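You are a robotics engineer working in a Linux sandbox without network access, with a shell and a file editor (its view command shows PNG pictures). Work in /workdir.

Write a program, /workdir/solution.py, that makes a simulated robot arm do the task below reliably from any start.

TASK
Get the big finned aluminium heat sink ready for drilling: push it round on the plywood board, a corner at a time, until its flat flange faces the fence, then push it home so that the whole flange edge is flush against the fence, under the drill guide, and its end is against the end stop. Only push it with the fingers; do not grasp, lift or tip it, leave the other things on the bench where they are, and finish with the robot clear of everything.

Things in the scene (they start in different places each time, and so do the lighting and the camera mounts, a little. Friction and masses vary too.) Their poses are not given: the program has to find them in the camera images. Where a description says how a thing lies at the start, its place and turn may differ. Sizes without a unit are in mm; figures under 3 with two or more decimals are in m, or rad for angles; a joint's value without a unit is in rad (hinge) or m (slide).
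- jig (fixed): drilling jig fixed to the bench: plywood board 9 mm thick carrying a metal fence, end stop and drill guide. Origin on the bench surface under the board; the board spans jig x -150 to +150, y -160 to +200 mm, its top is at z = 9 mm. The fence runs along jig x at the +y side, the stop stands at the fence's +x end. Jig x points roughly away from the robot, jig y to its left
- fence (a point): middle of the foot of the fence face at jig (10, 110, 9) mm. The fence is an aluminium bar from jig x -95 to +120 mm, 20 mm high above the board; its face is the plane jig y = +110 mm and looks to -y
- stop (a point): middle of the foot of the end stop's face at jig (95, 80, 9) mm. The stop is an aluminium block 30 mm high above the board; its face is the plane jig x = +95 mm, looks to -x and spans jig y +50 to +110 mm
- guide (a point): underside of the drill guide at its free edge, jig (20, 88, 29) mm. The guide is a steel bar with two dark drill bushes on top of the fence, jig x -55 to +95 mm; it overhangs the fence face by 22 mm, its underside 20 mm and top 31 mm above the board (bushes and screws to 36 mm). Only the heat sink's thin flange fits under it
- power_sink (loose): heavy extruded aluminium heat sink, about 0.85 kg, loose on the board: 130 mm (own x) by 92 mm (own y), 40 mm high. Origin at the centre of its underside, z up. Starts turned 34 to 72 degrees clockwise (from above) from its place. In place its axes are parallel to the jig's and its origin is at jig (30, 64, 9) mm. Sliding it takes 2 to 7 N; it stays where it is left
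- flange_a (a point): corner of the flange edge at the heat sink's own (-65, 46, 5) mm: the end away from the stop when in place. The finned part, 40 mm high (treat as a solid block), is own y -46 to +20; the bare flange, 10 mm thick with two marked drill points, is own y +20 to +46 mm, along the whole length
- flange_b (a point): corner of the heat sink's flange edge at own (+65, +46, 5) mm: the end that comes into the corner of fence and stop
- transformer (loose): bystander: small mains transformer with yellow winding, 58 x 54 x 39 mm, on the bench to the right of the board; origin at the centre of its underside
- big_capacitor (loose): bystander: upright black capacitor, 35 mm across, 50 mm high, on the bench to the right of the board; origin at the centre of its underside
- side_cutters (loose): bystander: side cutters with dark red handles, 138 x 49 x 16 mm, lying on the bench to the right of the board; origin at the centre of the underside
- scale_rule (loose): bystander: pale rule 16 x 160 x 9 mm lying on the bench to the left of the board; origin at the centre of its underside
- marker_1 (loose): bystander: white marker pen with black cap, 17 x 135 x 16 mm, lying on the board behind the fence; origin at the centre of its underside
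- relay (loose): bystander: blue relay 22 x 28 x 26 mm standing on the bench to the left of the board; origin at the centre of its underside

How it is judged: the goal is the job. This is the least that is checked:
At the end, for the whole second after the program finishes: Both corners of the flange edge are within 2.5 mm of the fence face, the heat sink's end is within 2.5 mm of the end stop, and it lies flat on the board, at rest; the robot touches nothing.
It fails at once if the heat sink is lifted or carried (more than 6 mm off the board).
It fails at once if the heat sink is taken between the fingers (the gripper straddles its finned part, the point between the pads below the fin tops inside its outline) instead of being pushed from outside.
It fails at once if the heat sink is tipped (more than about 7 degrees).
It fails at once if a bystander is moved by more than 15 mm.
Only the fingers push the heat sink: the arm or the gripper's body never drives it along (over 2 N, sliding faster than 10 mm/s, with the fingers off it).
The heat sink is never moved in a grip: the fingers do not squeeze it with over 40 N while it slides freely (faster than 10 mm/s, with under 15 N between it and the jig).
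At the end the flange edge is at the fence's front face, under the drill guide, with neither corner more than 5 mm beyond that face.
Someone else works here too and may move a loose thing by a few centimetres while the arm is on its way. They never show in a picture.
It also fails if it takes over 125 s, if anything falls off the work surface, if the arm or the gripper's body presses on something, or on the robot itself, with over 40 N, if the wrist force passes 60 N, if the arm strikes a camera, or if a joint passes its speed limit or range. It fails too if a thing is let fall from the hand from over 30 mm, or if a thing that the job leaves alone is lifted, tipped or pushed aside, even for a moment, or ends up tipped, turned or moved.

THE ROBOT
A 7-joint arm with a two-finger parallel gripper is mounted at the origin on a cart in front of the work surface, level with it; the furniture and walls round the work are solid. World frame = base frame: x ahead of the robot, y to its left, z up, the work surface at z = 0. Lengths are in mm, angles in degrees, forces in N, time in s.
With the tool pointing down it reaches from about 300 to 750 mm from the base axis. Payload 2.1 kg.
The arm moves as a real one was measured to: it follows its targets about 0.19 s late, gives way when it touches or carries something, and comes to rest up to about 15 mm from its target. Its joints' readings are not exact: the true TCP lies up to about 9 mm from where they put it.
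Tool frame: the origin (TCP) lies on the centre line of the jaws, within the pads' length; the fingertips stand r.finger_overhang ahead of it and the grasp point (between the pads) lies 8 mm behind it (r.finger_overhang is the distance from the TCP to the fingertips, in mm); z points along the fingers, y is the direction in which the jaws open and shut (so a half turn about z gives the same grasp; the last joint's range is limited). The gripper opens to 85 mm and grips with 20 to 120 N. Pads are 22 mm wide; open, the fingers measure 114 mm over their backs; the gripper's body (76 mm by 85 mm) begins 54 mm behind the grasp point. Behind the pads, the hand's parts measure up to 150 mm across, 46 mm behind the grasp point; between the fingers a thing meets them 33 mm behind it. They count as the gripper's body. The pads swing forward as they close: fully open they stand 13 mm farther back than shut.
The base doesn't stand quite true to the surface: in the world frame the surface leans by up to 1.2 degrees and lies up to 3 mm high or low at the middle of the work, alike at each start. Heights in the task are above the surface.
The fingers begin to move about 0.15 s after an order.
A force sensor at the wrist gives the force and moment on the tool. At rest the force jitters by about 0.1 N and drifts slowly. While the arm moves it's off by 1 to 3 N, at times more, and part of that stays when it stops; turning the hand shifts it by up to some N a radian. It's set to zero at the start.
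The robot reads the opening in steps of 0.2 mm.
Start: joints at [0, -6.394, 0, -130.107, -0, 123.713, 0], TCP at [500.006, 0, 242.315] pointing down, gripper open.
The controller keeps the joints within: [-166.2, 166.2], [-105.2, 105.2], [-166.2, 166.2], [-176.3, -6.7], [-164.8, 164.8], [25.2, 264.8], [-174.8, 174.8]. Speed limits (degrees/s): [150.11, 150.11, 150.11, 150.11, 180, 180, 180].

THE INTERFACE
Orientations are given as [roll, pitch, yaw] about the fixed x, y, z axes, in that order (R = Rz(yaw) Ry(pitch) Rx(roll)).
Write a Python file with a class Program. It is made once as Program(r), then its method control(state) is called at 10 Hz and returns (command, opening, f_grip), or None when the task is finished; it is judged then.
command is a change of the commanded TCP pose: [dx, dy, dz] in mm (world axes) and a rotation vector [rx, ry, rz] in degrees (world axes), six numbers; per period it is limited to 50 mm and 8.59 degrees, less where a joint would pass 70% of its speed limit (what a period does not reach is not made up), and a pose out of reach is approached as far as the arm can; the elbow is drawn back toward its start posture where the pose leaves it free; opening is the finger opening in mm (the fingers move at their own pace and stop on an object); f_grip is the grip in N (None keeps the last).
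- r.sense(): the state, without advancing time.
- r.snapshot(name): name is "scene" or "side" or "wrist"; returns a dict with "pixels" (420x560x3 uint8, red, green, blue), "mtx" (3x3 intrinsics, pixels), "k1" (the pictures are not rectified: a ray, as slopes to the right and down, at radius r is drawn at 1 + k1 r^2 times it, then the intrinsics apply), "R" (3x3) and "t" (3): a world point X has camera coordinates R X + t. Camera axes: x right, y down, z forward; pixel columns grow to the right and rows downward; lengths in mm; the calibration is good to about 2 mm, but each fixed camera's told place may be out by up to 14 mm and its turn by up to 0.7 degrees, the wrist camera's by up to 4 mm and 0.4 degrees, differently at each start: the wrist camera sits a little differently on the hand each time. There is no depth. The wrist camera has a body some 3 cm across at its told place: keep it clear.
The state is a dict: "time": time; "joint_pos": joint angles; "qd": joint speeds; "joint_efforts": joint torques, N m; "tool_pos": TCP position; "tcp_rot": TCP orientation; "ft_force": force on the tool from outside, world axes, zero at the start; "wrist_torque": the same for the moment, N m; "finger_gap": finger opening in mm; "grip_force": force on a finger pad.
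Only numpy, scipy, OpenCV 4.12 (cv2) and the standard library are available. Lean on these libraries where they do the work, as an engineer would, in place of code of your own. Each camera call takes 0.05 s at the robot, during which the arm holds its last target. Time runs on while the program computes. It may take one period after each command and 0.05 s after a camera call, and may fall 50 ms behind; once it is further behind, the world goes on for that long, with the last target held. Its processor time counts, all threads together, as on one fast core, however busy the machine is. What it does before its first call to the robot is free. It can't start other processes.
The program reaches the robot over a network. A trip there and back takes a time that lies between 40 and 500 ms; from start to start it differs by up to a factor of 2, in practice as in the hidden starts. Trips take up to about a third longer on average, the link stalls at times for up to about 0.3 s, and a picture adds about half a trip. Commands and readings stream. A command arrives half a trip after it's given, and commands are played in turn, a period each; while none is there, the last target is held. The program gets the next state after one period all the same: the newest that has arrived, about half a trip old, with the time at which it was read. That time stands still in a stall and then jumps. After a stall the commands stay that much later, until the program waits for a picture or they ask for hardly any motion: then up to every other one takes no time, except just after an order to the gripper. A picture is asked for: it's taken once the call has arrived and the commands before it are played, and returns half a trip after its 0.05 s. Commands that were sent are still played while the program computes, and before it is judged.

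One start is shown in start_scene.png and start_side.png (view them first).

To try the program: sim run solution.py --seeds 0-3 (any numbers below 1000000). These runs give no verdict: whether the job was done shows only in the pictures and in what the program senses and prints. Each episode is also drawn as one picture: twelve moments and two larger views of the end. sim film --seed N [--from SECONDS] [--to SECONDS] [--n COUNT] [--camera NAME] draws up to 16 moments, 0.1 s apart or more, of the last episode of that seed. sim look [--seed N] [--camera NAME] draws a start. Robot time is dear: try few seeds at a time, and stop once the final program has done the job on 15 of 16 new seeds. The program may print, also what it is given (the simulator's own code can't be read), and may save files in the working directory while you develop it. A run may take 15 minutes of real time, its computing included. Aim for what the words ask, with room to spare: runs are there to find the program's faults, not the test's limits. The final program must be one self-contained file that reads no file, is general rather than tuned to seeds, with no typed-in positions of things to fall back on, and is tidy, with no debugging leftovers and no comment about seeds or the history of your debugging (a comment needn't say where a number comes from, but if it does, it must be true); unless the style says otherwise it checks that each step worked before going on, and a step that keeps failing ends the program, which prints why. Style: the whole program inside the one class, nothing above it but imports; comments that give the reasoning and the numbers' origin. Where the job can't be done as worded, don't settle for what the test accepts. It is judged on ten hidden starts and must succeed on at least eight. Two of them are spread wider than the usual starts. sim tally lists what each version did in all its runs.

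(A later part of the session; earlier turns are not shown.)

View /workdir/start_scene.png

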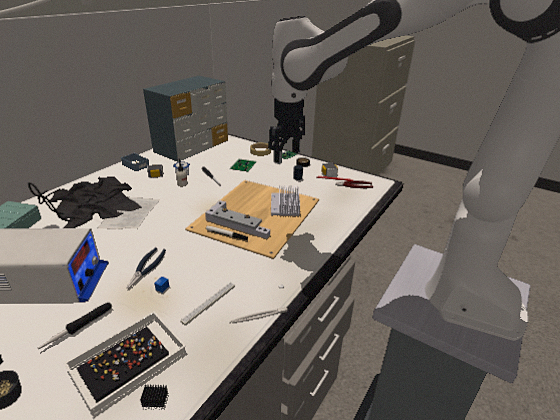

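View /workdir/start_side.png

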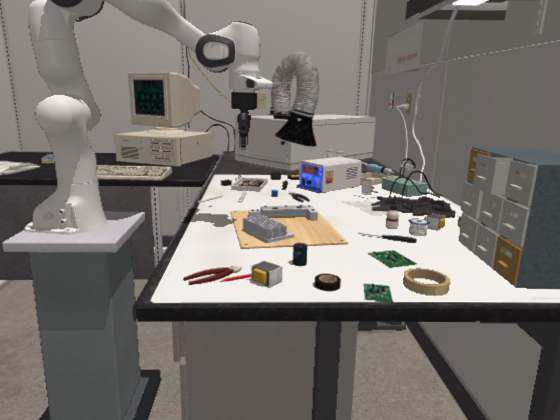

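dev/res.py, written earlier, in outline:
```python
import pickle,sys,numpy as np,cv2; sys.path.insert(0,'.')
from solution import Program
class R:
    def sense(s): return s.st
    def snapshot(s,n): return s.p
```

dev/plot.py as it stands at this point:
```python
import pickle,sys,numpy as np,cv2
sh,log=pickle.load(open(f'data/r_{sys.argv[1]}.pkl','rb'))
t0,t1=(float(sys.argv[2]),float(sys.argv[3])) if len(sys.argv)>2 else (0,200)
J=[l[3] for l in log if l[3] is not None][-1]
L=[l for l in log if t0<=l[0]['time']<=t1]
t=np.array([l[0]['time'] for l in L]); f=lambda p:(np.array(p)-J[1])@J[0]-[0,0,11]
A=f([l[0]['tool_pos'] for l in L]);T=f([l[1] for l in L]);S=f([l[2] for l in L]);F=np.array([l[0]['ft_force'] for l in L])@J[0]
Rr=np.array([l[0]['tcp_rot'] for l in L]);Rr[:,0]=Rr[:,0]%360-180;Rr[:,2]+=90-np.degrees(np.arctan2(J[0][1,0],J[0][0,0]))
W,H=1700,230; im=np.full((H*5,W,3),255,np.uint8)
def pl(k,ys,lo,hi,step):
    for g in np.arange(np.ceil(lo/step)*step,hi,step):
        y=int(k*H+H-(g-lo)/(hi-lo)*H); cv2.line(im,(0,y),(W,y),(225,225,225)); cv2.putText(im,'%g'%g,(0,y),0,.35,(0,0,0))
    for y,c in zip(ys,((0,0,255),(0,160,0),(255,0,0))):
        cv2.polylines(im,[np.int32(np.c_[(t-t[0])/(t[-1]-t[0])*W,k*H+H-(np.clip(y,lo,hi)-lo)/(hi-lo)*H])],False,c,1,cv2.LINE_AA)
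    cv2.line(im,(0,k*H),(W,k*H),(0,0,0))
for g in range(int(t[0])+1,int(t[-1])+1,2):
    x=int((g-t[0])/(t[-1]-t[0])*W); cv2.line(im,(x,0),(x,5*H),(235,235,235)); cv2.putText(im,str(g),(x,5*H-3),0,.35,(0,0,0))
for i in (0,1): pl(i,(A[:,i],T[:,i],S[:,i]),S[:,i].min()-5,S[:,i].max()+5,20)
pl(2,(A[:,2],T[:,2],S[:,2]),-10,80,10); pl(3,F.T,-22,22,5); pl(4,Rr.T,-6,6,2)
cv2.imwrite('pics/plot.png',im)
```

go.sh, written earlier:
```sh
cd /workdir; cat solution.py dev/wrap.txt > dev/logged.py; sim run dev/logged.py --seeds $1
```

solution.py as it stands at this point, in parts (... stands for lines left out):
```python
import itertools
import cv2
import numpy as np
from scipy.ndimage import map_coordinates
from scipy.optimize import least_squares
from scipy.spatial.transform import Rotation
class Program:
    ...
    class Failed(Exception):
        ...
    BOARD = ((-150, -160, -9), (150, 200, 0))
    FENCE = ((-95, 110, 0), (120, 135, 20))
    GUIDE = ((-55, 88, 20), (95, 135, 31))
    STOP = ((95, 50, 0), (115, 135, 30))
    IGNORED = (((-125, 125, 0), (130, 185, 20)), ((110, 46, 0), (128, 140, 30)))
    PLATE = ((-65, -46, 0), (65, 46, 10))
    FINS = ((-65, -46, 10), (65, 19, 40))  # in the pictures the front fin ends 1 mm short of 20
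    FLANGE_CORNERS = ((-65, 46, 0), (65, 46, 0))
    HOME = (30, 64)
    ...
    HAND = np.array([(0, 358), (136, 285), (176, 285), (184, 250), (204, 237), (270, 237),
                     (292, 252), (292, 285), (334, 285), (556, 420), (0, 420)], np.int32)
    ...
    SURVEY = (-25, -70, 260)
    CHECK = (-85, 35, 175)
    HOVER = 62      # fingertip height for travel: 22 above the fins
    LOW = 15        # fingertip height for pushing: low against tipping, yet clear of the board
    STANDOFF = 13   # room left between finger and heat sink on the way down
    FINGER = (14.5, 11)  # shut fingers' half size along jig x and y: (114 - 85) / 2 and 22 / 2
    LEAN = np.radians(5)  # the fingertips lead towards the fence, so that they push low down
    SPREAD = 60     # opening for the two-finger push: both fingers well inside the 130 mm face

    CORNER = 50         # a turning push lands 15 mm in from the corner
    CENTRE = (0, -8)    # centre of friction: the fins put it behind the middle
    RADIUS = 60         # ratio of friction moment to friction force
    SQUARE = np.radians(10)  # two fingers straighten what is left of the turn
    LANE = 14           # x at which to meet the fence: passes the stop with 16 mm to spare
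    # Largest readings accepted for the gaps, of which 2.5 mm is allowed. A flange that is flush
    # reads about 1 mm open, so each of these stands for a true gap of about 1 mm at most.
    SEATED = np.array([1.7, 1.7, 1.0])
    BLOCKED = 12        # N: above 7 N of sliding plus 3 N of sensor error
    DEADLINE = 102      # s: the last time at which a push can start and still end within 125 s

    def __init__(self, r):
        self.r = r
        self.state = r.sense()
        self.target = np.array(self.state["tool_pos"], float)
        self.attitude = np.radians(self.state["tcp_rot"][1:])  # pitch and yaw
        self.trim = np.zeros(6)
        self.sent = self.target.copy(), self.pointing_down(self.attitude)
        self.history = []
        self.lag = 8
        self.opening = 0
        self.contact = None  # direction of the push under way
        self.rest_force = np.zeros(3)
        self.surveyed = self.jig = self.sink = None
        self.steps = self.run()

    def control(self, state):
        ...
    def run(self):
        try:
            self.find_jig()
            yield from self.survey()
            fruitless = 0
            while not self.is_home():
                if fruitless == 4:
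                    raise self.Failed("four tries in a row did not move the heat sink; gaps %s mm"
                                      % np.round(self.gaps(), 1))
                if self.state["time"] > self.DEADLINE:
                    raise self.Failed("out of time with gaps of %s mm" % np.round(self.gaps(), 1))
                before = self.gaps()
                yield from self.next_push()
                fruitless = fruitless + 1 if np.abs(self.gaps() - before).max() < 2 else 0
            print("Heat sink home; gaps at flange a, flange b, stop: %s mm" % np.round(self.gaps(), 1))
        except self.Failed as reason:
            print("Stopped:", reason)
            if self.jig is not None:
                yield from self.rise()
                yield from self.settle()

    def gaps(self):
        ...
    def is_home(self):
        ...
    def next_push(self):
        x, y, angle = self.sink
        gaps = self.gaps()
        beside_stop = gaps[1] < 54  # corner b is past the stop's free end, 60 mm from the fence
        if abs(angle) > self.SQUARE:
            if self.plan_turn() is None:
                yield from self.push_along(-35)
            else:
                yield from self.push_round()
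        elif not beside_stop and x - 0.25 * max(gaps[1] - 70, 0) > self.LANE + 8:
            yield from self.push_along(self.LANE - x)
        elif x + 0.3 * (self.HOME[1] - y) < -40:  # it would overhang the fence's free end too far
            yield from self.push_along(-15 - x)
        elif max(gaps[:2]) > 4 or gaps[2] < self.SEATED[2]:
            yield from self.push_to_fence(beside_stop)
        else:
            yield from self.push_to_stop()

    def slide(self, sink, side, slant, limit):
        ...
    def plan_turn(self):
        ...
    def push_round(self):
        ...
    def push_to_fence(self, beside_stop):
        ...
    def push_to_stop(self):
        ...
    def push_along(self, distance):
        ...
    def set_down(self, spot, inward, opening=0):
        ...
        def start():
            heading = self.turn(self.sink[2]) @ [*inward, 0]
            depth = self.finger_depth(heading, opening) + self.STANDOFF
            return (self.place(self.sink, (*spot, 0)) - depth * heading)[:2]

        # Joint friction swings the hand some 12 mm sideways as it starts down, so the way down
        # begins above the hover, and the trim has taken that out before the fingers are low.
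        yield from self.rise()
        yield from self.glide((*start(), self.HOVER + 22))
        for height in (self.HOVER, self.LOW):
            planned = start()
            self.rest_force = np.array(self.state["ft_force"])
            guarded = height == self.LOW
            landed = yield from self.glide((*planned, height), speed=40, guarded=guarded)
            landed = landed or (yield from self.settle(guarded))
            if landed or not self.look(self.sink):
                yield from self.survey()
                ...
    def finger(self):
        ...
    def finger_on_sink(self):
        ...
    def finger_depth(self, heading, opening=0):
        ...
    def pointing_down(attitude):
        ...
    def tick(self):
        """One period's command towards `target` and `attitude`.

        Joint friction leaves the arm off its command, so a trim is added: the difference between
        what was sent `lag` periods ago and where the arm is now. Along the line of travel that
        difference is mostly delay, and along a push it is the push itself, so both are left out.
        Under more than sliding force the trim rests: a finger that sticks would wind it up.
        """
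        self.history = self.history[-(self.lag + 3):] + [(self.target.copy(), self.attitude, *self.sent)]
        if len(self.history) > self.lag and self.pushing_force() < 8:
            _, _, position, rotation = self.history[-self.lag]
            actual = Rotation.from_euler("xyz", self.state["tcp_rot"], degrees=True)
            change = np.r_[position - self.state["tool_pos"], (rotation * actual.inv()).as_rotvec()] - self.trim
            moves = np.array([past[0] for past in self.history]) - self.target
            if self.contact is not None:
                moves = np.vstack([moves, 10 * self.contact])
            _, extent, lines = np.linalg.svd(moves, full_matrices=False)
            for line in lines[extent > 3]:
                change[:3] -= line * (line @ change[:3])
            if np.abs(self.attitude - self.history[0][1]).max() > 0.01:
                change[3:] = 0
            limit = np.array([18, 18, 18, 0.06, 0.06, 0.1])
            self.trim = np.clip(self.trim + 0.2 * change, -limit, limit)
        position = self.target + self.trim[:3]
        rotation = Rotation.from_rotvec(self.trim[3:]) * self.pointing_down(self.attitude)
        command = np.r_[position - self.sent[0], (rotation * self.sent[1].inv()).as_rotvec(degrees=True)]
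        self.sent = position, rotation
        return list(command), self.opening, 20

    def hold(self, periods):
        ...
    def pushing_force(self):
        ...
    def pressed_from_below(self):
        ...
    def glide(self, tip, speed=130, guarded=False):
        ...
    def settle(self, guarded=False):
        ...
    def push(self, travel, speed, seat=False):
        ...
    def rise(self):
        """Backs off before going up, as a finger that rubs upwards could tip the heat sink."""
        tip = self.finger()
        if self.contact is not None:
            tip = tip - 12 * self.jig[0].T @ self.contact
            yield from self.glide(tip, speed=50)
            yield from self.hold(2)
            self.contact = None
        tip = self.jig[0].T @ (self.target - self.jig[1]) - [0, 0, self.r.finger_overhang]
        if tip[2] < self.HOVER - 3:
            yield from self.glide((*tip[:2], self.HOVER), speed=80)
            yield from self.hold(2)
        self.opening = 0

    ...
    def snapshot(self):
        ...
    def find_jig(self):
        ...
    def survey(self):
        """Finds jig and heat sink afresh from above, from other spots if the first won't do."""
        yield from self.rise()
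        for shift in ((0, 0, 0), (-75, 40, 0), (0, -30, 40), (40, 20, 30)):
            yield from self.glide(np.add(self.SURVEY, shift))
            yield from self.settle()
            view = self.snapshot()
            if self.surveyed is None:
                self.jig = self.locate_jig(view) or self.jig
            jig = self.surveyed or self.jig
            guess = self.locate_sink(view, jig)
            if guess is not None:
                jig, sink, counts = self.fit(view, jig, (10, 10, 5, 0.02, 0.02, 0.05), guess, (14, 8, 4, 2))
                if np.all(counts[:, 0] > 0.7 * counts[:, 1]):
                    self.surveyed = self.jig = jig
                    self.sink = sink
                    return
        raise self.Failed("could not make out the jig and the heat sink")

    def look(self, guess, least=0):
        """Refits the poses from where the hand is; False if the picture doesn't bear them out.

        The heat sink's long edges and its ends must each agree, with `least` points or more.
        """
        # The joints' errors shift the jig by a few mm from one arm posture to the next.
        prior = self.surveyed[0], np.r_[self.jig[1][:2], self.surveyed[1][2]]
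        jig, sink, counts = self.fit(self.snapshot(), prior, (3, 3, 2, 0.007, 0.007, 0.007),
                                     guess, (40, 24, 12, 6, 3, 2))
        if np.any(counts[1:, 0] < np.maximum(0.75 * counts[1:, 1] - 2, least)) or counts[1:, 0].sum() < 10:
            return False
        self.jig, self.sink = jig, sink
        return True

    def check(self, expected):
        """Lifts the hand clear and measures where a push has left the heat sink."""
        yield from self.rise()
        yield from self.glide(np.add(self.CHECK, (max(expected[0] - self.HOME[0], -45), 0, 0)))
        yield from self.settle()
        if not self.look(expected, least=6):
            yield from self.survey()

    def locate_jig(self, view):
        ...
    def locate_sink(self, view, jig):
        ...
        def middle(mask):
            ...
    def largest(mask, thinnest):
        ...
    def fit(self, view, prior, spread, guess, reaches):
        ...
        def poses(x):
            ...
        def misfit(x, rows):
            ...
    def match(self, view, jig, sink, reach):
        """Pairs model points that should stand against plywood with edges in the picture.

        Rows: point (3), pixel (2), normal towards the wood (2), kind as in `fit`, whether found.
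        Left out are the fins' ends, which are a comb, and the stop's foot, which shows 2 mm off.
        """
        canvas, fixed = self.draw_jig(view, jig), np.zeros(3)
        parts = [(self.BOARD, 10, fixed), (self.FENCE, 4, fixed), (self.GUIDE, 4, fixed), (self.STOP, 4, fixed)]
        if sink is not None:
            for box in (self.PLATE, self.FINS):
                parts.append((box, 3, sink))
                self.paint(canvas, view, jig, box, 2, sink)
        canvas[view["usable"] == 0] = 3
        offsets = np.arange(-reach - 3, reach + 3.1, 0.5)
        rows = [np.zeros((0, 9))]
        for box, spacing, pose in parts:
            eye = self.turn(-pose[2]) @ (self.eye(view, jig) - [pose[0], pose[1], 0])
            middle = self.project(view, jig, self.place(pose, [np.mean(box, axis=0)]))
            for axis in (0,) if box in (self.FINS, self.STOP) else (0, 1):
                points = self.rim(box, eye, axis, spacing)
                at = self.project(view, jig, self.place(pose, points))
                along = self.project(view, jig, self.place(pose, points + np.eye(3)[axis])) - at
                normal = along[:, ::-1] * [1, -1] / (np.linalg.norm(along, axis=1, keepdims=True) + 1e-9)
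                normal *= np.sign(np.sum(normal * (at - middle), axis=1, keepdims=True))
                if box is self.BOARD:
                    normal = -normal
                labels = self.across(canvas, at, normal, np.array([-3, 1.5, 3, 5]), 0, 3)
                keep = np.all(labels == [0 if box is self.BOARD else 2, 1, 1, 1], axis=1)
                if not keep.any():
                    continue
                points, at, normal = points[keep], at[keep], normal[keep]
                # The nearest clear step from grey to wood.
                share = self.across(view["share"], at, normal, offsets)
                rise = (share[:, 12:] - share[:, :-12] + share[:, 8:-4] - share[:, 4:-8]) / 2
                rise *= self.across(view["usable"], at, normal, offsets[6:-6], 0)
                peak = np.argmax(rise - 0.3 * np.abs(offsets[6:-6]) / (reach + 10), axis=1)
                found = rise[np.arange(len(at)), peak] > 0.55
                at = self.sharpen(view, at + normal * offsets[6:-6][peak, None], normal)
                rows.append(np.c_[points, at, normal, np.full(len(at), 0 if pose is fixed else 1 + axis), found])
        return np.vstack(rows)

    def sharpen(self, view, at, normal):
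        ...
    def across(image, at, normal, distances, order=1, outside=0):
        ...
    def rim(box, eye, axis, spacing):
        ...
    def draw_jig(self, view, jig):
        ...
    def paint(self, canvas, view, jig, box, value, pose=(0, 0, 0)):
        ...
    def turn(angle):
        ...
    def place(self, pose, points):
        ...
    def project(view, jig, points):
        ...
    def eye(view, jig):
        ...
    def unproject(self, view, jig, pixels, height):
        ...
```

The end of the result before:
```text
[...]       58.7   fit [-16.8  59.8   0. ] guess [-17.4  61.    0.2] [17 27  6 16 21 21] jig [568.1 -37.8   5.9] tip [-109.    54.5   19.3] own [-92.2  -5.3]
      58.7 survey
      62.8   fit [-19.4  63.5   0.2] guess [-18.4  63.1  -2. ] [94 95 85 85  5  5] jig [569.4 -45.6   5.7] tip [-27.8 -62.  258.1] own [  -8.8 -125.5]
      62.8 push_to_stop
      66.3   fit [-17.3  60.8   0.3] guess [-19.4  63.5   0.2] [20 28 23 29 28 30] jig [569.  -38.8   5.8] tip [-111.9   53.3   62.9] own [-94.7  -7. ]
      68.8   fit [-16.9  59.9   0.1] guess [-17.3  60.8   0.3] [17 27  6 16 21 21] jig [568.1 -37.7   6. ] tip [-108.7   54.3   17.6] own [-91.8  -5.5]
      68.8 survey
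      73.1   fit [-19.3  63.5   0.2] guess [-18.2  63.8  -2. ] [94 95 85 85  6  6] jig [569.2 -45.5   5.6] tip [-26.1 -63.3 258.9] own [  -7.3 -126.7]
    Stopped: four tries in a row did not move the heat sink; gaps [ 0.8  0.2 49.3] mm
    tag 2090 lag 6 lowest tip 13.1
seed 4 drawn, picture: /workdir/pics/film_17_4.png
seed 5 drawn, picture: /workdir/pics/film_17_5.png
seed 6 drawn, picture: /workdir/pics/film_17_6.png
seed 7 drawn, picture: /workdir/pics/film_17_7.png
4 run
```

```bash
cd /workdir; python3 dev/res.py 2090:37.8 2090:32.6 2089:40.5 2086:47.2 | grep -A12 47.2; cat > dev/pri.py <<'E'
import sys; sys.path.insert(0,'dev')
from res import *
from scipy.spatial.transform import Rotation as Rot
for tag,ts in ((1954,(33.5,38.9,43.2)),(1269,(65.6,)),(1270,(72.6,)),(1263,(76.7,)),(2084,(35.4,48.5)),(2089,(35.2,46.7,60.5)),(2086,(34.1,47.2)),(2090,(32.6,42.1))):
    sh,r,P=load(tag); J=[f for _,_,f in sh if f][0][0]
    for t in ts:
        p,st,f=min(sh,key=lambda s:abs(s[1]['time']-t)); r.p=p; v=P.snapshot(); o=[]
        for m in (1,4,20):
            j,k,c=P.fit(v,(J[0],np.r_[f[0][1][:2],J[1][2]]),m*np.array((3,3,2,.007,.007,.007)),f[1],(8,4,2,2))
            o.append('%s tilt %s z %.1f'%(np.r_[k[:2],np.degrees(k[2])],Rot.from_matrix(J[0].T@j[0]).as_rotvec(degrees=True)[:2],j[1][2]-J[1][2]))
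        print(tag,t,' | '.join(o))
E
python3 dev/pri.py
```

View /workdir/pics/res.png

```text
2086:47.2 eye [-67.15  95.45 319.76] [30.83 62.74  0.  ]
    0 y 200.0 z 0.0 30 0.02
    0 x -150.0 z 0.0 19 -0.09
    0 x 150.0 z 0.0 23 -0.01
    0 y 110.0 z 0.0 10 -0.12
    0 y 88.0 z 31.0 4 0.56
    0 x -55.0 z 20.0 5 -0.67
    2 x -65.0 z 0.0 23 0.01
    1 y -46.0 z 40.0 42 -0.01
1954 33.5 [-37.96  63.12   0.18] tilt [ 0.37 -0.1 ] z 1.7 | [-37.98  63.49   0.14] tilt [ 0.62 -0.16] z 1.7 | [-37.97  63.48   0.15] tilt [ 0.66 -0.21] z 1.7
1954 38.9 [-38.16  62.63  -0.29] tilt [0.09 0.01] z 0.4 | [-38.26  64.23  -0.12] tilt [ 0.25 -0.66] z 3.8 | [-38.31  64.62  -0.19] tilt [-0.11 -0.74] z 4.5
1954 43.2 [-38.06  63.14   0.16] tilt [0.1  0.03] z 0.1 | [-38.08  65.19   0.36] tilt [1.41 0.3 ] z 0.6 | [-38.1   64.88   1.02] tilt [3.48 1.35] z 6.6
1269 65.6 [30.32 62.79  0.23] tilt [ 0.16 -0.12] z 1.4 | [30.37 62.87  0.24] tilt [ 0.23 -0.18] z 1.4 | [30.37 62.87  0.24] tilt [ 0.24 -0.19] z 1.4
1270 72.6 [30.1  63.08  0.03] tilt [ 0.07 -0.18] z 1.8 | [30.23 63.14  0.09] tilt [ 0.07 -0.32] z 1.8 | [30.26 63.15  0.1 ] tilt [ 0.08 -0.35] z 1.8
1263 76.7 [30.52 62.79  0.21] tilt [ 0.17 -0.08] z 1.7 | [30.52 62.89  0.2 ] tilt [ 0.22 -0.08] z 1.8 | [30.52 62.9   0.2 ] tilt [ 0.23 -0.08] z 1.8
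2084 35.4 [ 8.8  62.3   0.26] tilt [ 0.23 -0.09] z 1.3 | [ 8.76 62.59  0.26] tilt [ 0.42 -0.16] z 1.3 | [ 8.76 62.62  0.26] tilt [ 0.45 -0.17] z 1.3
2084 48.5 [30.8  62.77  0.26] tilt [ 0.34 -0.06] z 1.7 | [30.71 62.95  0.21] tilt [ 0.51 -0.01] z 1.7 | [30.7  62.97  0.2 ] tilt [0.53 0.  ] z 1.6
2089 35.2 [16.58 62.47  0.04] tilt [ 0.21 -0.07] z 1.6 | [16.42 62.88 -0.01] tilt [ 0.42 -0.02] z 1.7 | [16.39 62.93 -0.02] tilt [0.44 0.  ] z 1.8
2089 46.7 [16.3  61.46  0.11] tilt [-0.    0.07] z 0.5 | [15.96 61.6   0.12] tilt [0.01 0.51] z 1.2 | [15.81 61.71  0.08] tilt [0.05 0.71] z 1.5
2089 60.5 [30.77 62.86  0.05] tilt [ 0.3  -0.08] z 1.7 | [30.7  63.08  0.  ] tilt [ 0.46 -0.05] z 1.7 | [30.68 63.1  -0.01] tilt [ 0.48 -0.04] z 1.7
2086 34.1 [16.8  62.53  0.22] tilt [ 0.14 -0.03] z 1.5 | [16.56 62.91  0.14] tilt [0.3  0.13] z 1.7 | [16.48 62.92  0.1 ] tilt [0.3 0.2] z 1.7
2086 47.2 [30.77 62.78  0.24] tilt [ 0.23 -0.03] z 1.5 | [30.59 62.96  0.15] tilt [0.36 0.11] z 1.6 | [30.55 62.98  0.13] tilt [0.38 0.15] z 1.6
2090 32.6 [-19.24  62.51  -0.02] tilt [ 0.16 -0.14] z 2.6 | [-19.33  62.96  -0.08] tilt [ 0.3  -0.09] z 3.0 | [-19.36  63.03  -0.1 ] tilt [ 0.32 -0.06] z 3.0
2090 42.1 [-20.04  63.35   0.27] tilt [ 0.02 -0.09] z -0.4 | [-19.63  63.48   0.23] tilt [ 0.12 -0.66] z -0.6 | [-19.29  63.45   0.22] tilt [ 0.17 -1.1 ] z -0.8
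```

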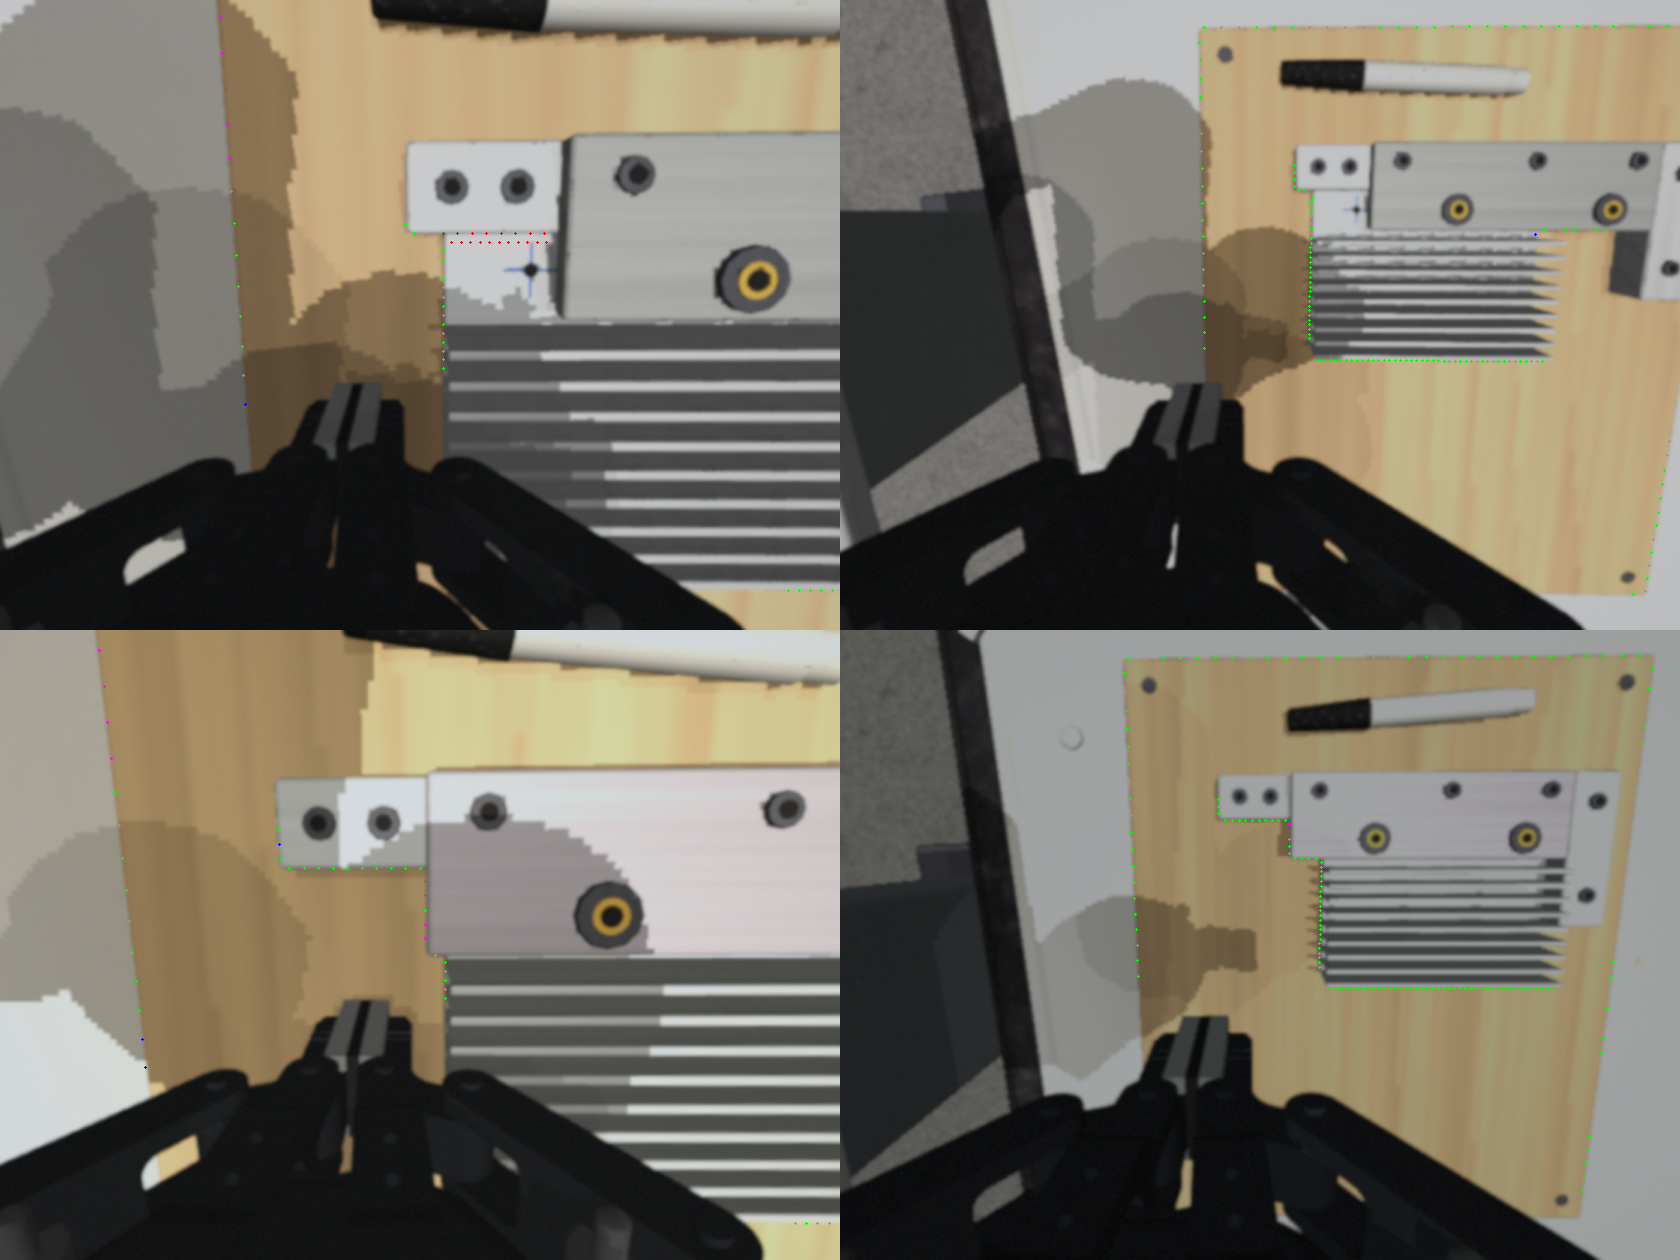

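```bash
cd /workdir; python3 dev/plot.py 2084 18 50
```

View /workdir/pics/plot.png

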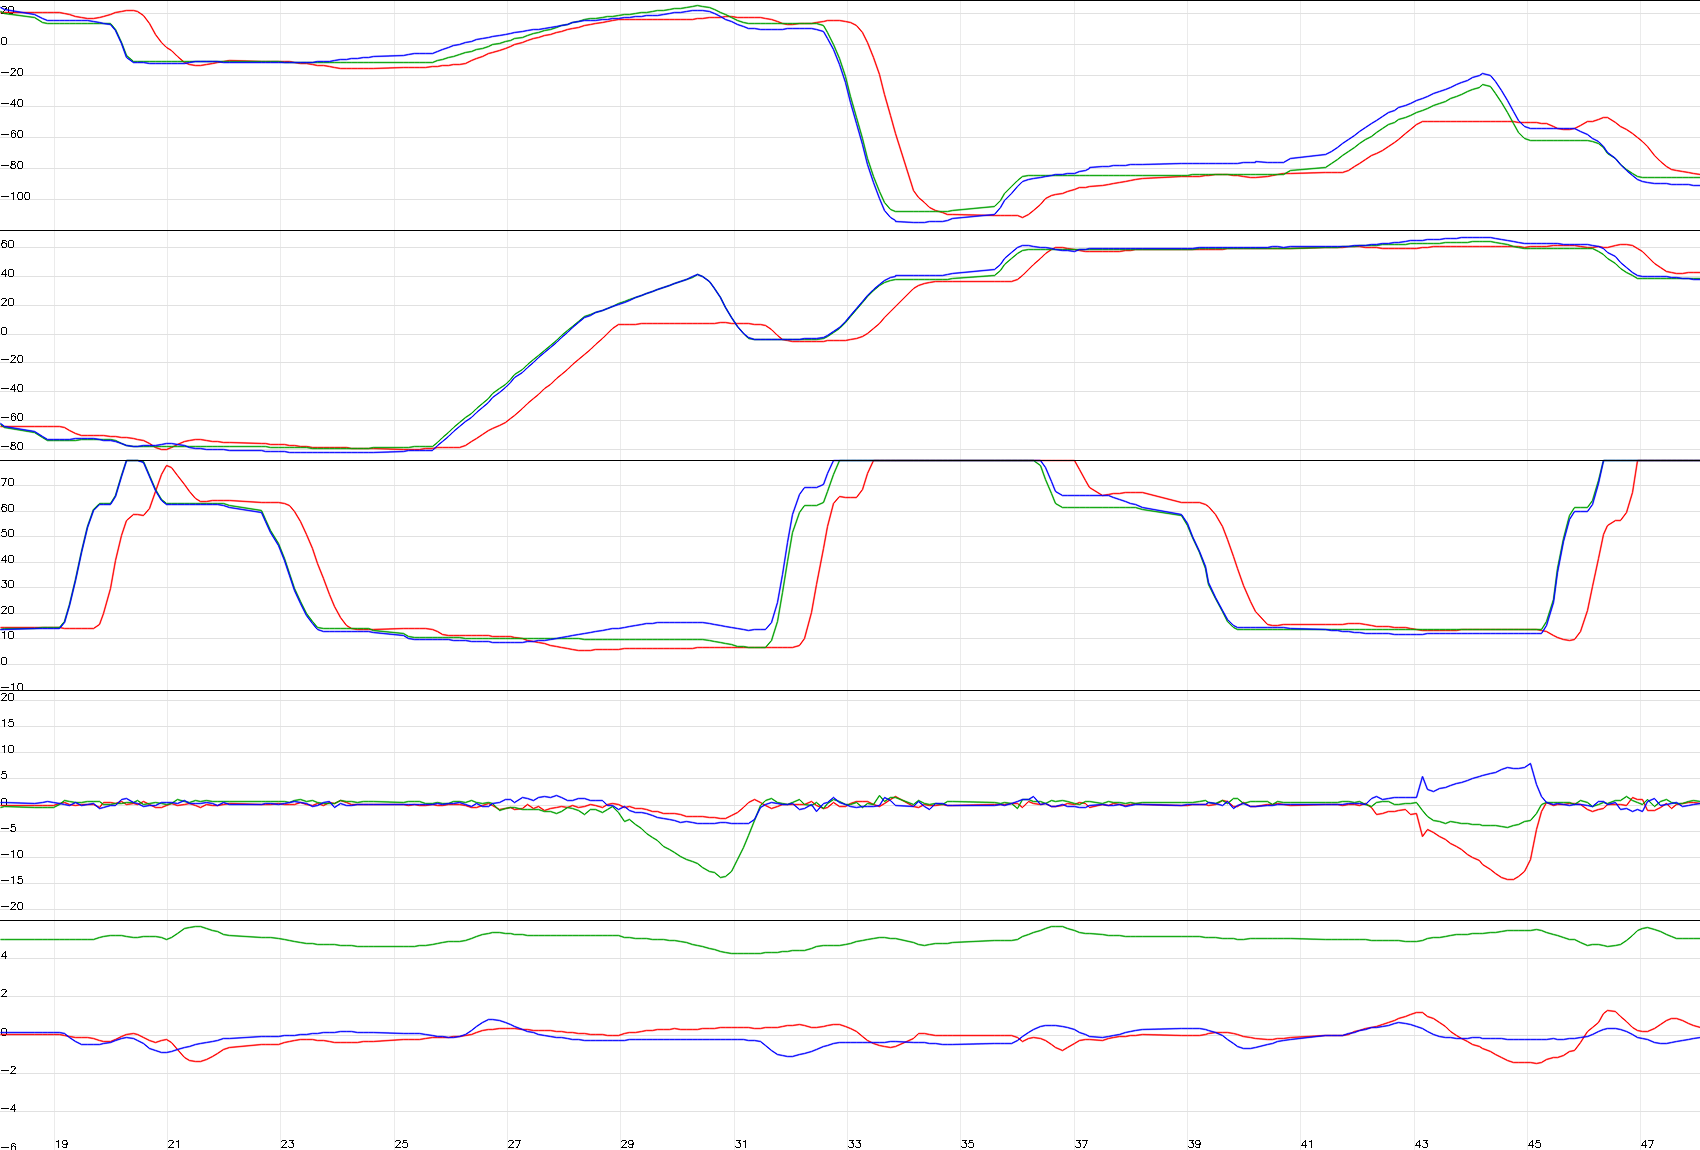

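```bash
cd /workdir; python3 - <<'E'
s=open('solution.py').read()
def rep(a,b,n=1):
    global s
    assert s.count(a)==n,(a,s.count(a))
    s=s.replace(a,b)
rep("self.pushing_force() < 8","self.pushing_force() < 5")
rep("Under more than sliding force the trim rests: a finger that sticks would wind it up.","Under load the trim rests: a finger that sticks would wind it up.")
rep("tip = tip - 12 * self.jig[0].T @ self.contact\n            yield from self.glide(tip, speed=50)","tip = tip - 20 * self.jig[0].T @ self.contact  # joint friction swallows about half\n            yield from self.glide(tip, speed=60)")
rep('''                labels = self.across(canvas, at, normal, np.array([-3, 1.5, 3, 5]), 0, 3)
                keep = np.all(labels == [0 if box is self.BOARD else 2, 1, 1, 1], axis=1)
''','''                # A slit of wood narrower than 12 pixels may be just the pose's error, so isn't asked for.
                labels = self.across(canvas, at, normal, np.array([-3, 1.5, 4, 8, 12]), 0, 3)
                keep = np.all(labels == [0 if box is self.BOARD else 2, 1, 1, 1, 1], axis=1)
''')
rep("[1.7, 1.7, 1.0]","[1.8, 1.8, 1.0]")
rep("reads about 1 mm open, so each","reads about 1.1 mm open, so each")
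rep("            while not self.is_home():\n","            while not (self.checked and self.is_home()):\n")
rep("        self.surveyed = self.jig = self.sink = None\n","        self.surveyed = self.jig = self.sink = None\n        self.checked = False  # whether `sink` was measured from CHECK, the view that SEATED is meant for\n")
rep('''        if abs(angle) > self.SQUARE:
''','''        self.checked = False
        if self.is_home():
            yield from self.check(self.sink)
        elif abs(angle) > self.SQUARE:
''')
rep('''        if not self.look(expected, least=6):
            yield''','''        self.checked = self.look(expected, slack=4, least=6)  # here the picture alone fixes the jig
        if not self.checked:
            yield''')
rep("def look(self, guess, least=0):","def look(self, guess, slack=1, least=0):")
rep('''        jig, sink, counts = self.fit(self.snapshot(), prior, (3, 3, 2, 0.007, 0.007, 0.007),
                                     guess, (40, 24, 12, 6, 3, 2))
''','''        spread = slack * np.array([4, 4, 3, 0.01, 0.01, 0.01])
        jig, sink, counts = self.fit(self.snapshot(), prior, spread, guess, (40, 24, 12, 6, 3, 2))
''')
rep('''            if landed or not self.look(self.sink):
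''','''            hidden = guarded and inward[0] != 0  # down at an end, the hand hides most of the heat sink
            if landed or not (hidden or self.look(self.sink)):
''')
rep("self.fit(view, jig, (10, 10, 5, 0.02, 0.02, 0.05)","self.fit(view, jig, (10, 10, 5, 0.02, 0.02, 0.05)")
open('solution.py','w').write(s)
E
cat > dev/off2.py <<'E'
import sys,time; sys.path.insert(0,'dev')
from res import *
for tag in sys.argv[1:]:
    sh,r,P=load(tag); print(tag); P.surveyed=[f for _,_,f in sh if f][0][0]
    for p,st,f in sh:
        if not f: continue
        r.p=p;r.st=st; P.jig=f[0]; ok=P.look(f[2],4 if 160<st['tool_pos'][2]<220 else 1); k=P.sink
        print('  %.1f z%.0f'%(st['time'],st['tool_pos'][2]),ok,np.r_[k[:2],np.degrees(k[2])], '%.1f'%P.jig[1][2])
E
python3 dev/off2.py 2090 2089; bash dev/go.sh 7-10
```

```text
2090
  4.4 z280 True [-67.17 -62.3  -41.19] 6.7
  7.8 z84 True [-68.06 -61.69 -41.23] 7.1
  10.1 z38 True [-68.18 -61.84 -41.18] 7.2
  13.2 z34 True [-58.36 -51.24 -16.69] 7.3
  15.5 z34 True [-53.21 -37.17   3.32] 7.9
  19.5 z83 True [-54.91 -35.13   2.95] 8.1
  21.8 z35 True [-55.17 -35.42   3.08] 7.9
  32.6 z185 True [-19.34  63.02  -0.08] 9.5
  35.3 z80 True [-18.72  61.54   0.06] 7.5
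  37.8 z31 True [-18.74  60.84  -0.01] 7.7
  42.1 z277 True [-19.97  63.36   0.26] 6.0
  45.9 z79 True [-18.62  61.62   0.04] 7.6
  48.3 z33 True [-18.72  60.96  -0.03] 7.7
  52.6 z277 True [-20.06  63.36   0.33] 6.0
  56.3 z78 True [-18.51  61.58  -0.02] 7.3
  58.7 z32 True [-18.71  61.13  -0.23] 7.8
  62.8 z275 True [-19.98  63.29   0.22] 6.1
  66.3 z76 True [-18.54  61.49   0.03] 7.4
  68.8 z31 True [-18.68  60.99  -0.13] 7.7
  73.1 z276 True [-19.89  63.37   0.31] 6.1
2089
  4.3 z277 True [-41.99 -73.48 -60.62] 4.9
  7.9 z82 True [-43.06 -72.19 -61.25] 4.7
  10.4 z35 True [-43.04 -72.32 -61.27] 5.0
  13.5 z32 True [-26.76 -63.57 -33.99] 4.9
  16.3 z33 True [-14.31 -44.6   -6.44] 5.3
  18.1 z33 True [-16.65 -32.36   2.14] 5.5
  22.1 z79 True [-18.48 -29.46   1.92] 4.9
  24.6 z33 True [-18.47 -32.29   2.33] 5.4
  35.2 z181 True [16.11 62.8  -0.1 ] 6.8
  38.1 z75 True [16.17 62.61 -0.09] 6.7
  40.5 z29 False [16.17 62.61 -0.09] 6.8
  44.5 z272 True [14.67 63.39  0.09] 4.2
  46.7 z276 True [16.25 61.44  0.13] 5.3
  50.4 z81 True [16.09 62.61  0.  ] 6.6
  52.8 z33 False [16.09 62.61  0.  ] 6.6
  60.5 z185 True [30.53 62.98 -0.06] 6.6
seed 7: ran (47.82 s, 0.67 s of it while the program computed)
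  peaks (forces smoothed over 0.04 s; joint_speed as a share of its limit): {'wrist_N': 14.63, 'joint_speed': 0.31}
  printed:
       0.9 survey
       4.4   fit [-67.1 -62.4 -41.2] guess [-66.6 -62.7 -44. ] [113 114  62  62  18  18] jig [570.  -45.4   6.8] tip [-20.9 -69.5 262.1] own [39.4 25. ]
       4.4 push_round
       7.8   fit [-67.9 -61.5 -41.2] guess [-67.1 -62.4 -41.2] [31 31 56 56  6  6] jig [567.3 -39.7   7.1] tip [ -78.2 -157.    64.2] own [ 55.2 -78.6]
      10.1   fit [-67.9 -61.6 -41.2] guess [-67.9 -61.5 -41.2] [27 27 43 43  5  5] jig [567.  -38.1   7.3] tip [ -80.3 -153.9   18. ] own [ 51.5 -77.7]
      10.6   push [ 9.1 10.4  0. ]  F [ 0.2  0.4 -0.5] tip [ -80.  -153.1   18.1]
      12.1   push [42.9 24.9  0. ]  F [ 1.3  0.4 -0.5] tip [ -45.6 -130.9   15. ]
      13.2   fit [-57.9 -51.2 -16.7] guess [-51.5 -45.1 -17.6] [11 11 41 41  8  8] jig [568.5 -38.5   7.6] tip [ -30.3 -120.8   13.7] own [ 46.4 -58.8]
      14.4   push [22.4 28.   0. ]  F [0.3 0.8 0.5] tip [ -16.6 -101.1   14. ]
      15.5   fit [-53.6 -36.8   3.4] guess [-51.2 -35.8   0.3] [ 5  5 55 55 30 30] jig [567.7 -37.7   7.9] tip [ -7.7 -92.2  13.7] own [ 42.6 -57.9]
      17.1 push_to_fence False
      19.5   fit [-54.8 -35.2   3. ] guess [-53.6 -36.8   3.4] [29 29 89 89 13 13] jig [568.6 -39.3   8.1] tip [ -52.3 -107.7   63.1] own [ -1.2 -72.5]
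      21.8   fit [-55.  -35.2   3.1] guess [-54.8 -35.2   3. ] [12 12 40 40  9  9] jig [568.3 -38.1   8. ] tip [ -53.4 -109.9   14.8] own [ -2.5 -74.7]
      27.9   push [ 34.6 115.2   0. ] blocked F [ 3.4 11.5 -2.8] tip [-13.7   6.    9.6]
      32.4   fit [-19.4  63.   -0. ] guess [-25.2  64.    0. ] [46 46 42 42 31 31] jig [571.9 -40.7   9.5] tip [-132.    35.4  167.9] own [-112.6  -27.6]
      32.4 push_to_stop
      35.3   fit [-18.9  61.8   0.1] guess [-19.4  63.   -0. ] [21 21 19 19 19 21] jig [570.4 -38.8   7.8] tip [-112.2   57.    64.3] own [-93.3  -4.7]
      41.6   push [60.9  4.9  0. ] blocked F [12.   2.5 -3.3] tip [-49.2  63.2  14.2]
      46.4   fit [30.3 62.9  0. ] guess [30. 64.  0.] [63 63 42 42 23 23] jig [571.8 -41.8   9.1] tip [-89.   37.1 169.7] own [-119.4  -25.8]
    Heat sink home; gaps at flange a, flange b, stop: [ 1.1  1.  -0.3] mm
    tag 2243 lag 6 lowest tip 7.7
seed 8: ran (51.31 s, 0.7 s of it while the program computed)
  peaks (forces smoothed over 0.04 s; joint_speed as a share of its limit): {'wrist_N': 16.57, 'joint_speed': 0.28}
  printed:
       1.3 survey
       4.8   fit [-26.1 -75.5 -44.3] guess [-26.4 -74.8 -44. ] [118 119  64  64  18  18] jig [602.6 -91.7   6.6] tip [-14.9 -71.  261.6] own [ 4.9 11. ]
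       4.8 push_round
       8.5   fit [-26.9 -73.8 -44.9] guess [-26.1 -75.5 -44.3] [42 42 64 64  6  6] jig [599.9 -88.    6. ] tip [ -41.7 -167.2   64.5] own [ 55.4 -76.6]
      11.0   fit [-26.8 -73.9 -44.9] guess [-26.9 -73.8 -44.9] [30 30 54 54  5  5] jig [599.4 -86.6   6. ] tip [ -45.7 -165.1   17.6] own [ 51. -78.]
      11.6   push [9.8 9.9 0. ]  F [ 0.1  0.2 -0. ] tip [ -45.7 -165.1   17.6]
      13.1   push [44.4 22.1  0. ]  F [ 1.1  0.6 -0.3] tip [  -7.4 -143.6   15. ]
      14.5   fit [-13.9 -66.  -21.8] guess [ -9.4 -58.5 -21.2] [21 21 42 42  7  7] jig [598.2 -86.6   6.6] tip [   7.2 -137.1   13.9] own [ 45.9 -58.2]
      15.9   push [31.2 36.1  0. ]  F [0.3 1.4 0. ] tip [  26.7 -112.9   14.1]
      17.4   fit [ -8.  -46.1   5.1] guess [ -4.2 -45.9   0.9] [16 16 52 52 30 30] jig [598.7 -86.6   7.2] tip [ 38.4 -99.7  12.6] own [ 41.5 -57.5]
      18.9 push_to_fence False
      21.9   fit [ -9.3 -44.6   4.8] guess [ -8.  -46.1   5.1] [45 45 89 89 14 14] jig [599.8 -88.5   6.6] tip [  -4.  -115.5   64.5] own [ -0.7 -71.1]
      24.6   fit [ -9.  -45.6   5.1] guess [ -9.3 -44.6   4.8] [11 11 40 40  9  9] jig [599.  -86.5   7. ] tip [  -5.  -120.4   14.2] own [ -2.7 -74.8]
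      31.7   push [ 26.7 127.4   0. ] blocked F [ 3.1 11.9  2.7] tip [23.5  7.6  7.5]
      37.0   fit [10.5 62.6  0. ] guess [14. 64.  0.] [52 52 42 42 31 31] jig [603.8 -88.6   8.1] tip [-108.1   39.7  173.4] own [-118.6  -22.9]
      37.0 push_to_stop
      40.4   fit [10.8 62.1  0.1] guess [10.5 62.6  0. ] [36 36 20 20 19 20] jig [602.  -86.9   7.4] tip [-82.8  55.8  65.1] own [-93.6  -6.1]
      45.6   push [31.6  2.5  0. ] blocked F [12.   3.7 -5.6] tip [-48.2  58.8  15.6]
      49.8   fit [30.6 63.2 -0. ] guess [30. 64.  0.] [61 61 42 42 22 22] jig [604.  -89.2   8.6] tip [-87.4  41.7 166.1] own [-118.   -21.6]
    Heat sink home; gaps at flange a, flange b, stop: [ 0.7  0.8 -0.6] mm
    tag 2248 lag 8 lowest tip 6.0
seed 9: ran (51.64 s, 0.63 s of it while the program computed)
  peaks (forces smoothed over 0.04 s; joint_speed as a share of its limit): {'wrist_N': 16.28, 'joint_speed': 0.31}
  printed:
       1.5 survey
       4.8   fit [-63.4 -69.3 -48.2] guess [-63.2 -69.3 -50. ] [115 115  63  63  18  18] jig [627.2 -28.    7.8] tip [-19.6 -70.6 261.7] own [30.2 31.9]
       4.8 push_round
       8.7   fit [-64.1 -68.  -48.3] guess [-63.4 -69.3 -48.2] [29 29 62 62  6  6] jig [624.5 -24.4   7.9] tip [ -86.6 -159.4   63.5] own [ 53.3 -77.6]
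      11.5   fit [-64.1 -68.  -48.3] guess [-64.1 -68.  -48.3] [24 24 49 49  5  5] jig [624.1 -23.3   8. ] tip [ -88.2 -157.8   17.2] own [ 50.9 -77.7]
      11.9   push [10.1  9.   0. ]  F [0.1 0.1 0.2] tip [ -88.2 -157.8   17.2]
      13.4   push [45.7 19.4  0. ]  F [ 1.3  0.4 -0.6] tip [ -51.8 -139.5   15.1]
      14.9   fit [-51.8 -59.5 -23.4] guess [-45.8 -53.6 -24.7] [18 18 42 42  7  7] jig [624.8 -23.6   8.1] tip [ -35.6 -132.3   13.7] own [ 43.8 -60.4]
      16.4   push [33.3 36.9  0. ]  F [ 0.8  0.4 -0. ] tip [ -15.2 -107.8   14. ]
      18.0   fit [-44.1 -40.3   4.4] guess [-41.3 -38.7   0.2] [10 10 55 55 10 10] jig [624.  -22.6   8.6] tip [ -0.4 -95.3  14.3] own [ 39.3 -58.2]
      19.4 push_to_fence False
      22.0   fit [-45.7 -38.4   4.3] guess [-44.1 -40.3   4.4] [34 34 89 89 14 14] jig [625.7 -24.5   8.1] tip [ -39.9 -109.1   64.5] own [  0.4 -70.9]
      24.8   fit [-45.9 -38.7   4.3] guess [-45.7 -38.4   4.3] [19 19 39 39  9  9] jig [625.3 -23.1   8.6] tip [ -43.  -113.2   15.3] own [ -2.7 -74.5]
      31.5   push [ 36.1 120.3   0. ] blocked F [ 3.8 11.5 -3.9] tip [-3.6  6.1  9.5]
      36.5   fit [-11.1  62.9   0.1] guess [-15.1  64.    0. ] [46 46 42 42 31 31] jig [628.3 -24.4   8.8] tip [-128.8   36.2  167.9] own [-117.7  -26.6]
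      36.5 push_to_stop
      39.8   fit [-11.1  62.3   0.2] guess [-11.1  62.9   0.1] [23 23 19 19 19 20] jig [627.2 -23.2   8.5] tip [-104.5   56.6   62.4] own [-93.5  -5.4]
      45.8   push [53.5  4.3  0. ] blocked F [12.4  2.8 -3.8] tip [-51.6  62.8  14.1]
      50.1   fit [30.5 63.   0. ] guess [30. 64.  0.] [63 63 42 42 23 23] jig [628.6 -25.2   9.2] tip [-87.7  40.4 170.3] own [-118.1  -22.5]
    Heat sink home; gaps at flange a, flange b, stop: [ 1.   1.  -0.5] mm
    tag 2245 lag 8 lowest tip 5.7
seed 10: ran (49.38 s, 0.71 s of it while the program computed)
  peaks (forces smoothed over 0.04 s; joint_speed as a share of its limit): {'wrist_N': 16.44, 'joint_speed': 0.29}
  printed:
       1.2 survey
       4.4   fit [-50.9 -64.3 -40.1] guess [-50.9 -64.3 -38. ] [117 117  67  67  18  18] jig [601.5 -71.8   4.1] tip [-15.2 -69.  262.2] own [30.4 19.4]
       4.4 push_round
       8.1   fit [-51.5 -63.2 -40.5] guess [-50.9 -64.3 -40.1] [35 35 62 62  6  6] jig [599.3 -67.    3.7] tip [ -60.8 -157.9   64.2] own [ 54.5 -78. ]
      10.7   fit [-51.6 -63.3 -40.5] guess [-51.5 -63.2 -40.5] [30 30 48 48  5  5] jig [599.4 -65.6   3.8] tip [ -63.8 -155.5   17.1] own [ 50.6 -77.9]
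      11.2   push [ 9.2 10.8  0. ]  F [0.1 0.1 0.2] tip [ -63.1 -154.4   17.2]
      12.7   push [42.6 25.5  0. ]  F [ 1.4  1.  -1.4] tip [ -28.5 -131.9   15.7]
      14.1   fit [-40.4 -56.1 -19.1] guess [-35.5 -46.6 -16.8] [11 11 42 42  8  8] jig [599.2 -66.    4.5] tip [ -14.5 -124.9   13.8] own [ 47.  -56.5]
      15.3   push [26.7 32.2  0. ]  F [ 0.7  2.  -0.8] tip [   0.8 -104.3   14.1]
      16.6   fit [-35.8 -38.2   4.5] guess [-32.3 -38.3   0.7] [16 16 51 51 30 30] jig [599.  -66.    4.8] tip [ 11.6 -90.9  12.9] own [ 43.2 -56.3]
      18.3 push_to_fence False
      20.9   fit [-37.6 -37.3   4.6] guess [-35.8 -38.2   4.5] [40 40 89 89 14 14] jig [600.6 -67.1   4.2] tip [ -32.4 -107.9   63.7] own [ -0.4 -70.8]
      23.6   fit [-38.  -38.2   4.7] guess [-37.6 -37.3   4.6] [13 13 40 40  9  9] jig [600.7 -65.1   4.7] tip [ -34.8 -113.    13.4] own [ -2.9 -74.9]
      30.3   push [ 36.  120.1   0. ] blocked F [ 2.9 11.7 -2.8] tip [5.7 8.1 8.8]
      35.2   fit [-3.4 62.8  0.1] guess [-7.4 64.   0. ] [53 53 42 42 31 31] jig [603.2 -67.1   4.9] tip [-123.1   37.6  169.8] own [-119.7  -25. ]
      35.2 push_to_stop
      38.2   fit [-3.2 62.1  0.1] guess [-3.4 62.8  0.1] [26 26 20 20 19 20] jig [602.5 -65.5   4.3] tip [-97.4  56.5  63.5] own [-94.2  -5.4]
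      43.8   push [45.5  3.6  0. ] blocked F [12.1  4.8 -5.6] tip [-47.4  59.5  15.3]
      47.9   fit [30.4 63.  -0. ] guess [30. 64.  0.] [61 61 42 42 23 23] jig [603.4 -68.    5.1] tip [-85.5  40.6 167.3] own [-115.9  -22.4]
    Heat sink home; gaps at flange a, flange b, stop: [ 1.   1.1 -0.4] mm
    tag 2247 lag 7 lowest tip 6.0
seed 7 drawn, picture: /workdir/pics/film_21_7.png
seed 8 drawn, picture: /workdir/pics/film_21_8.png
seed 9 drawn, picture: /workdir/pics/film_21_9.png
seed 10 drawn, picture: /workdir/pics/film_21_10.png
4 run
```

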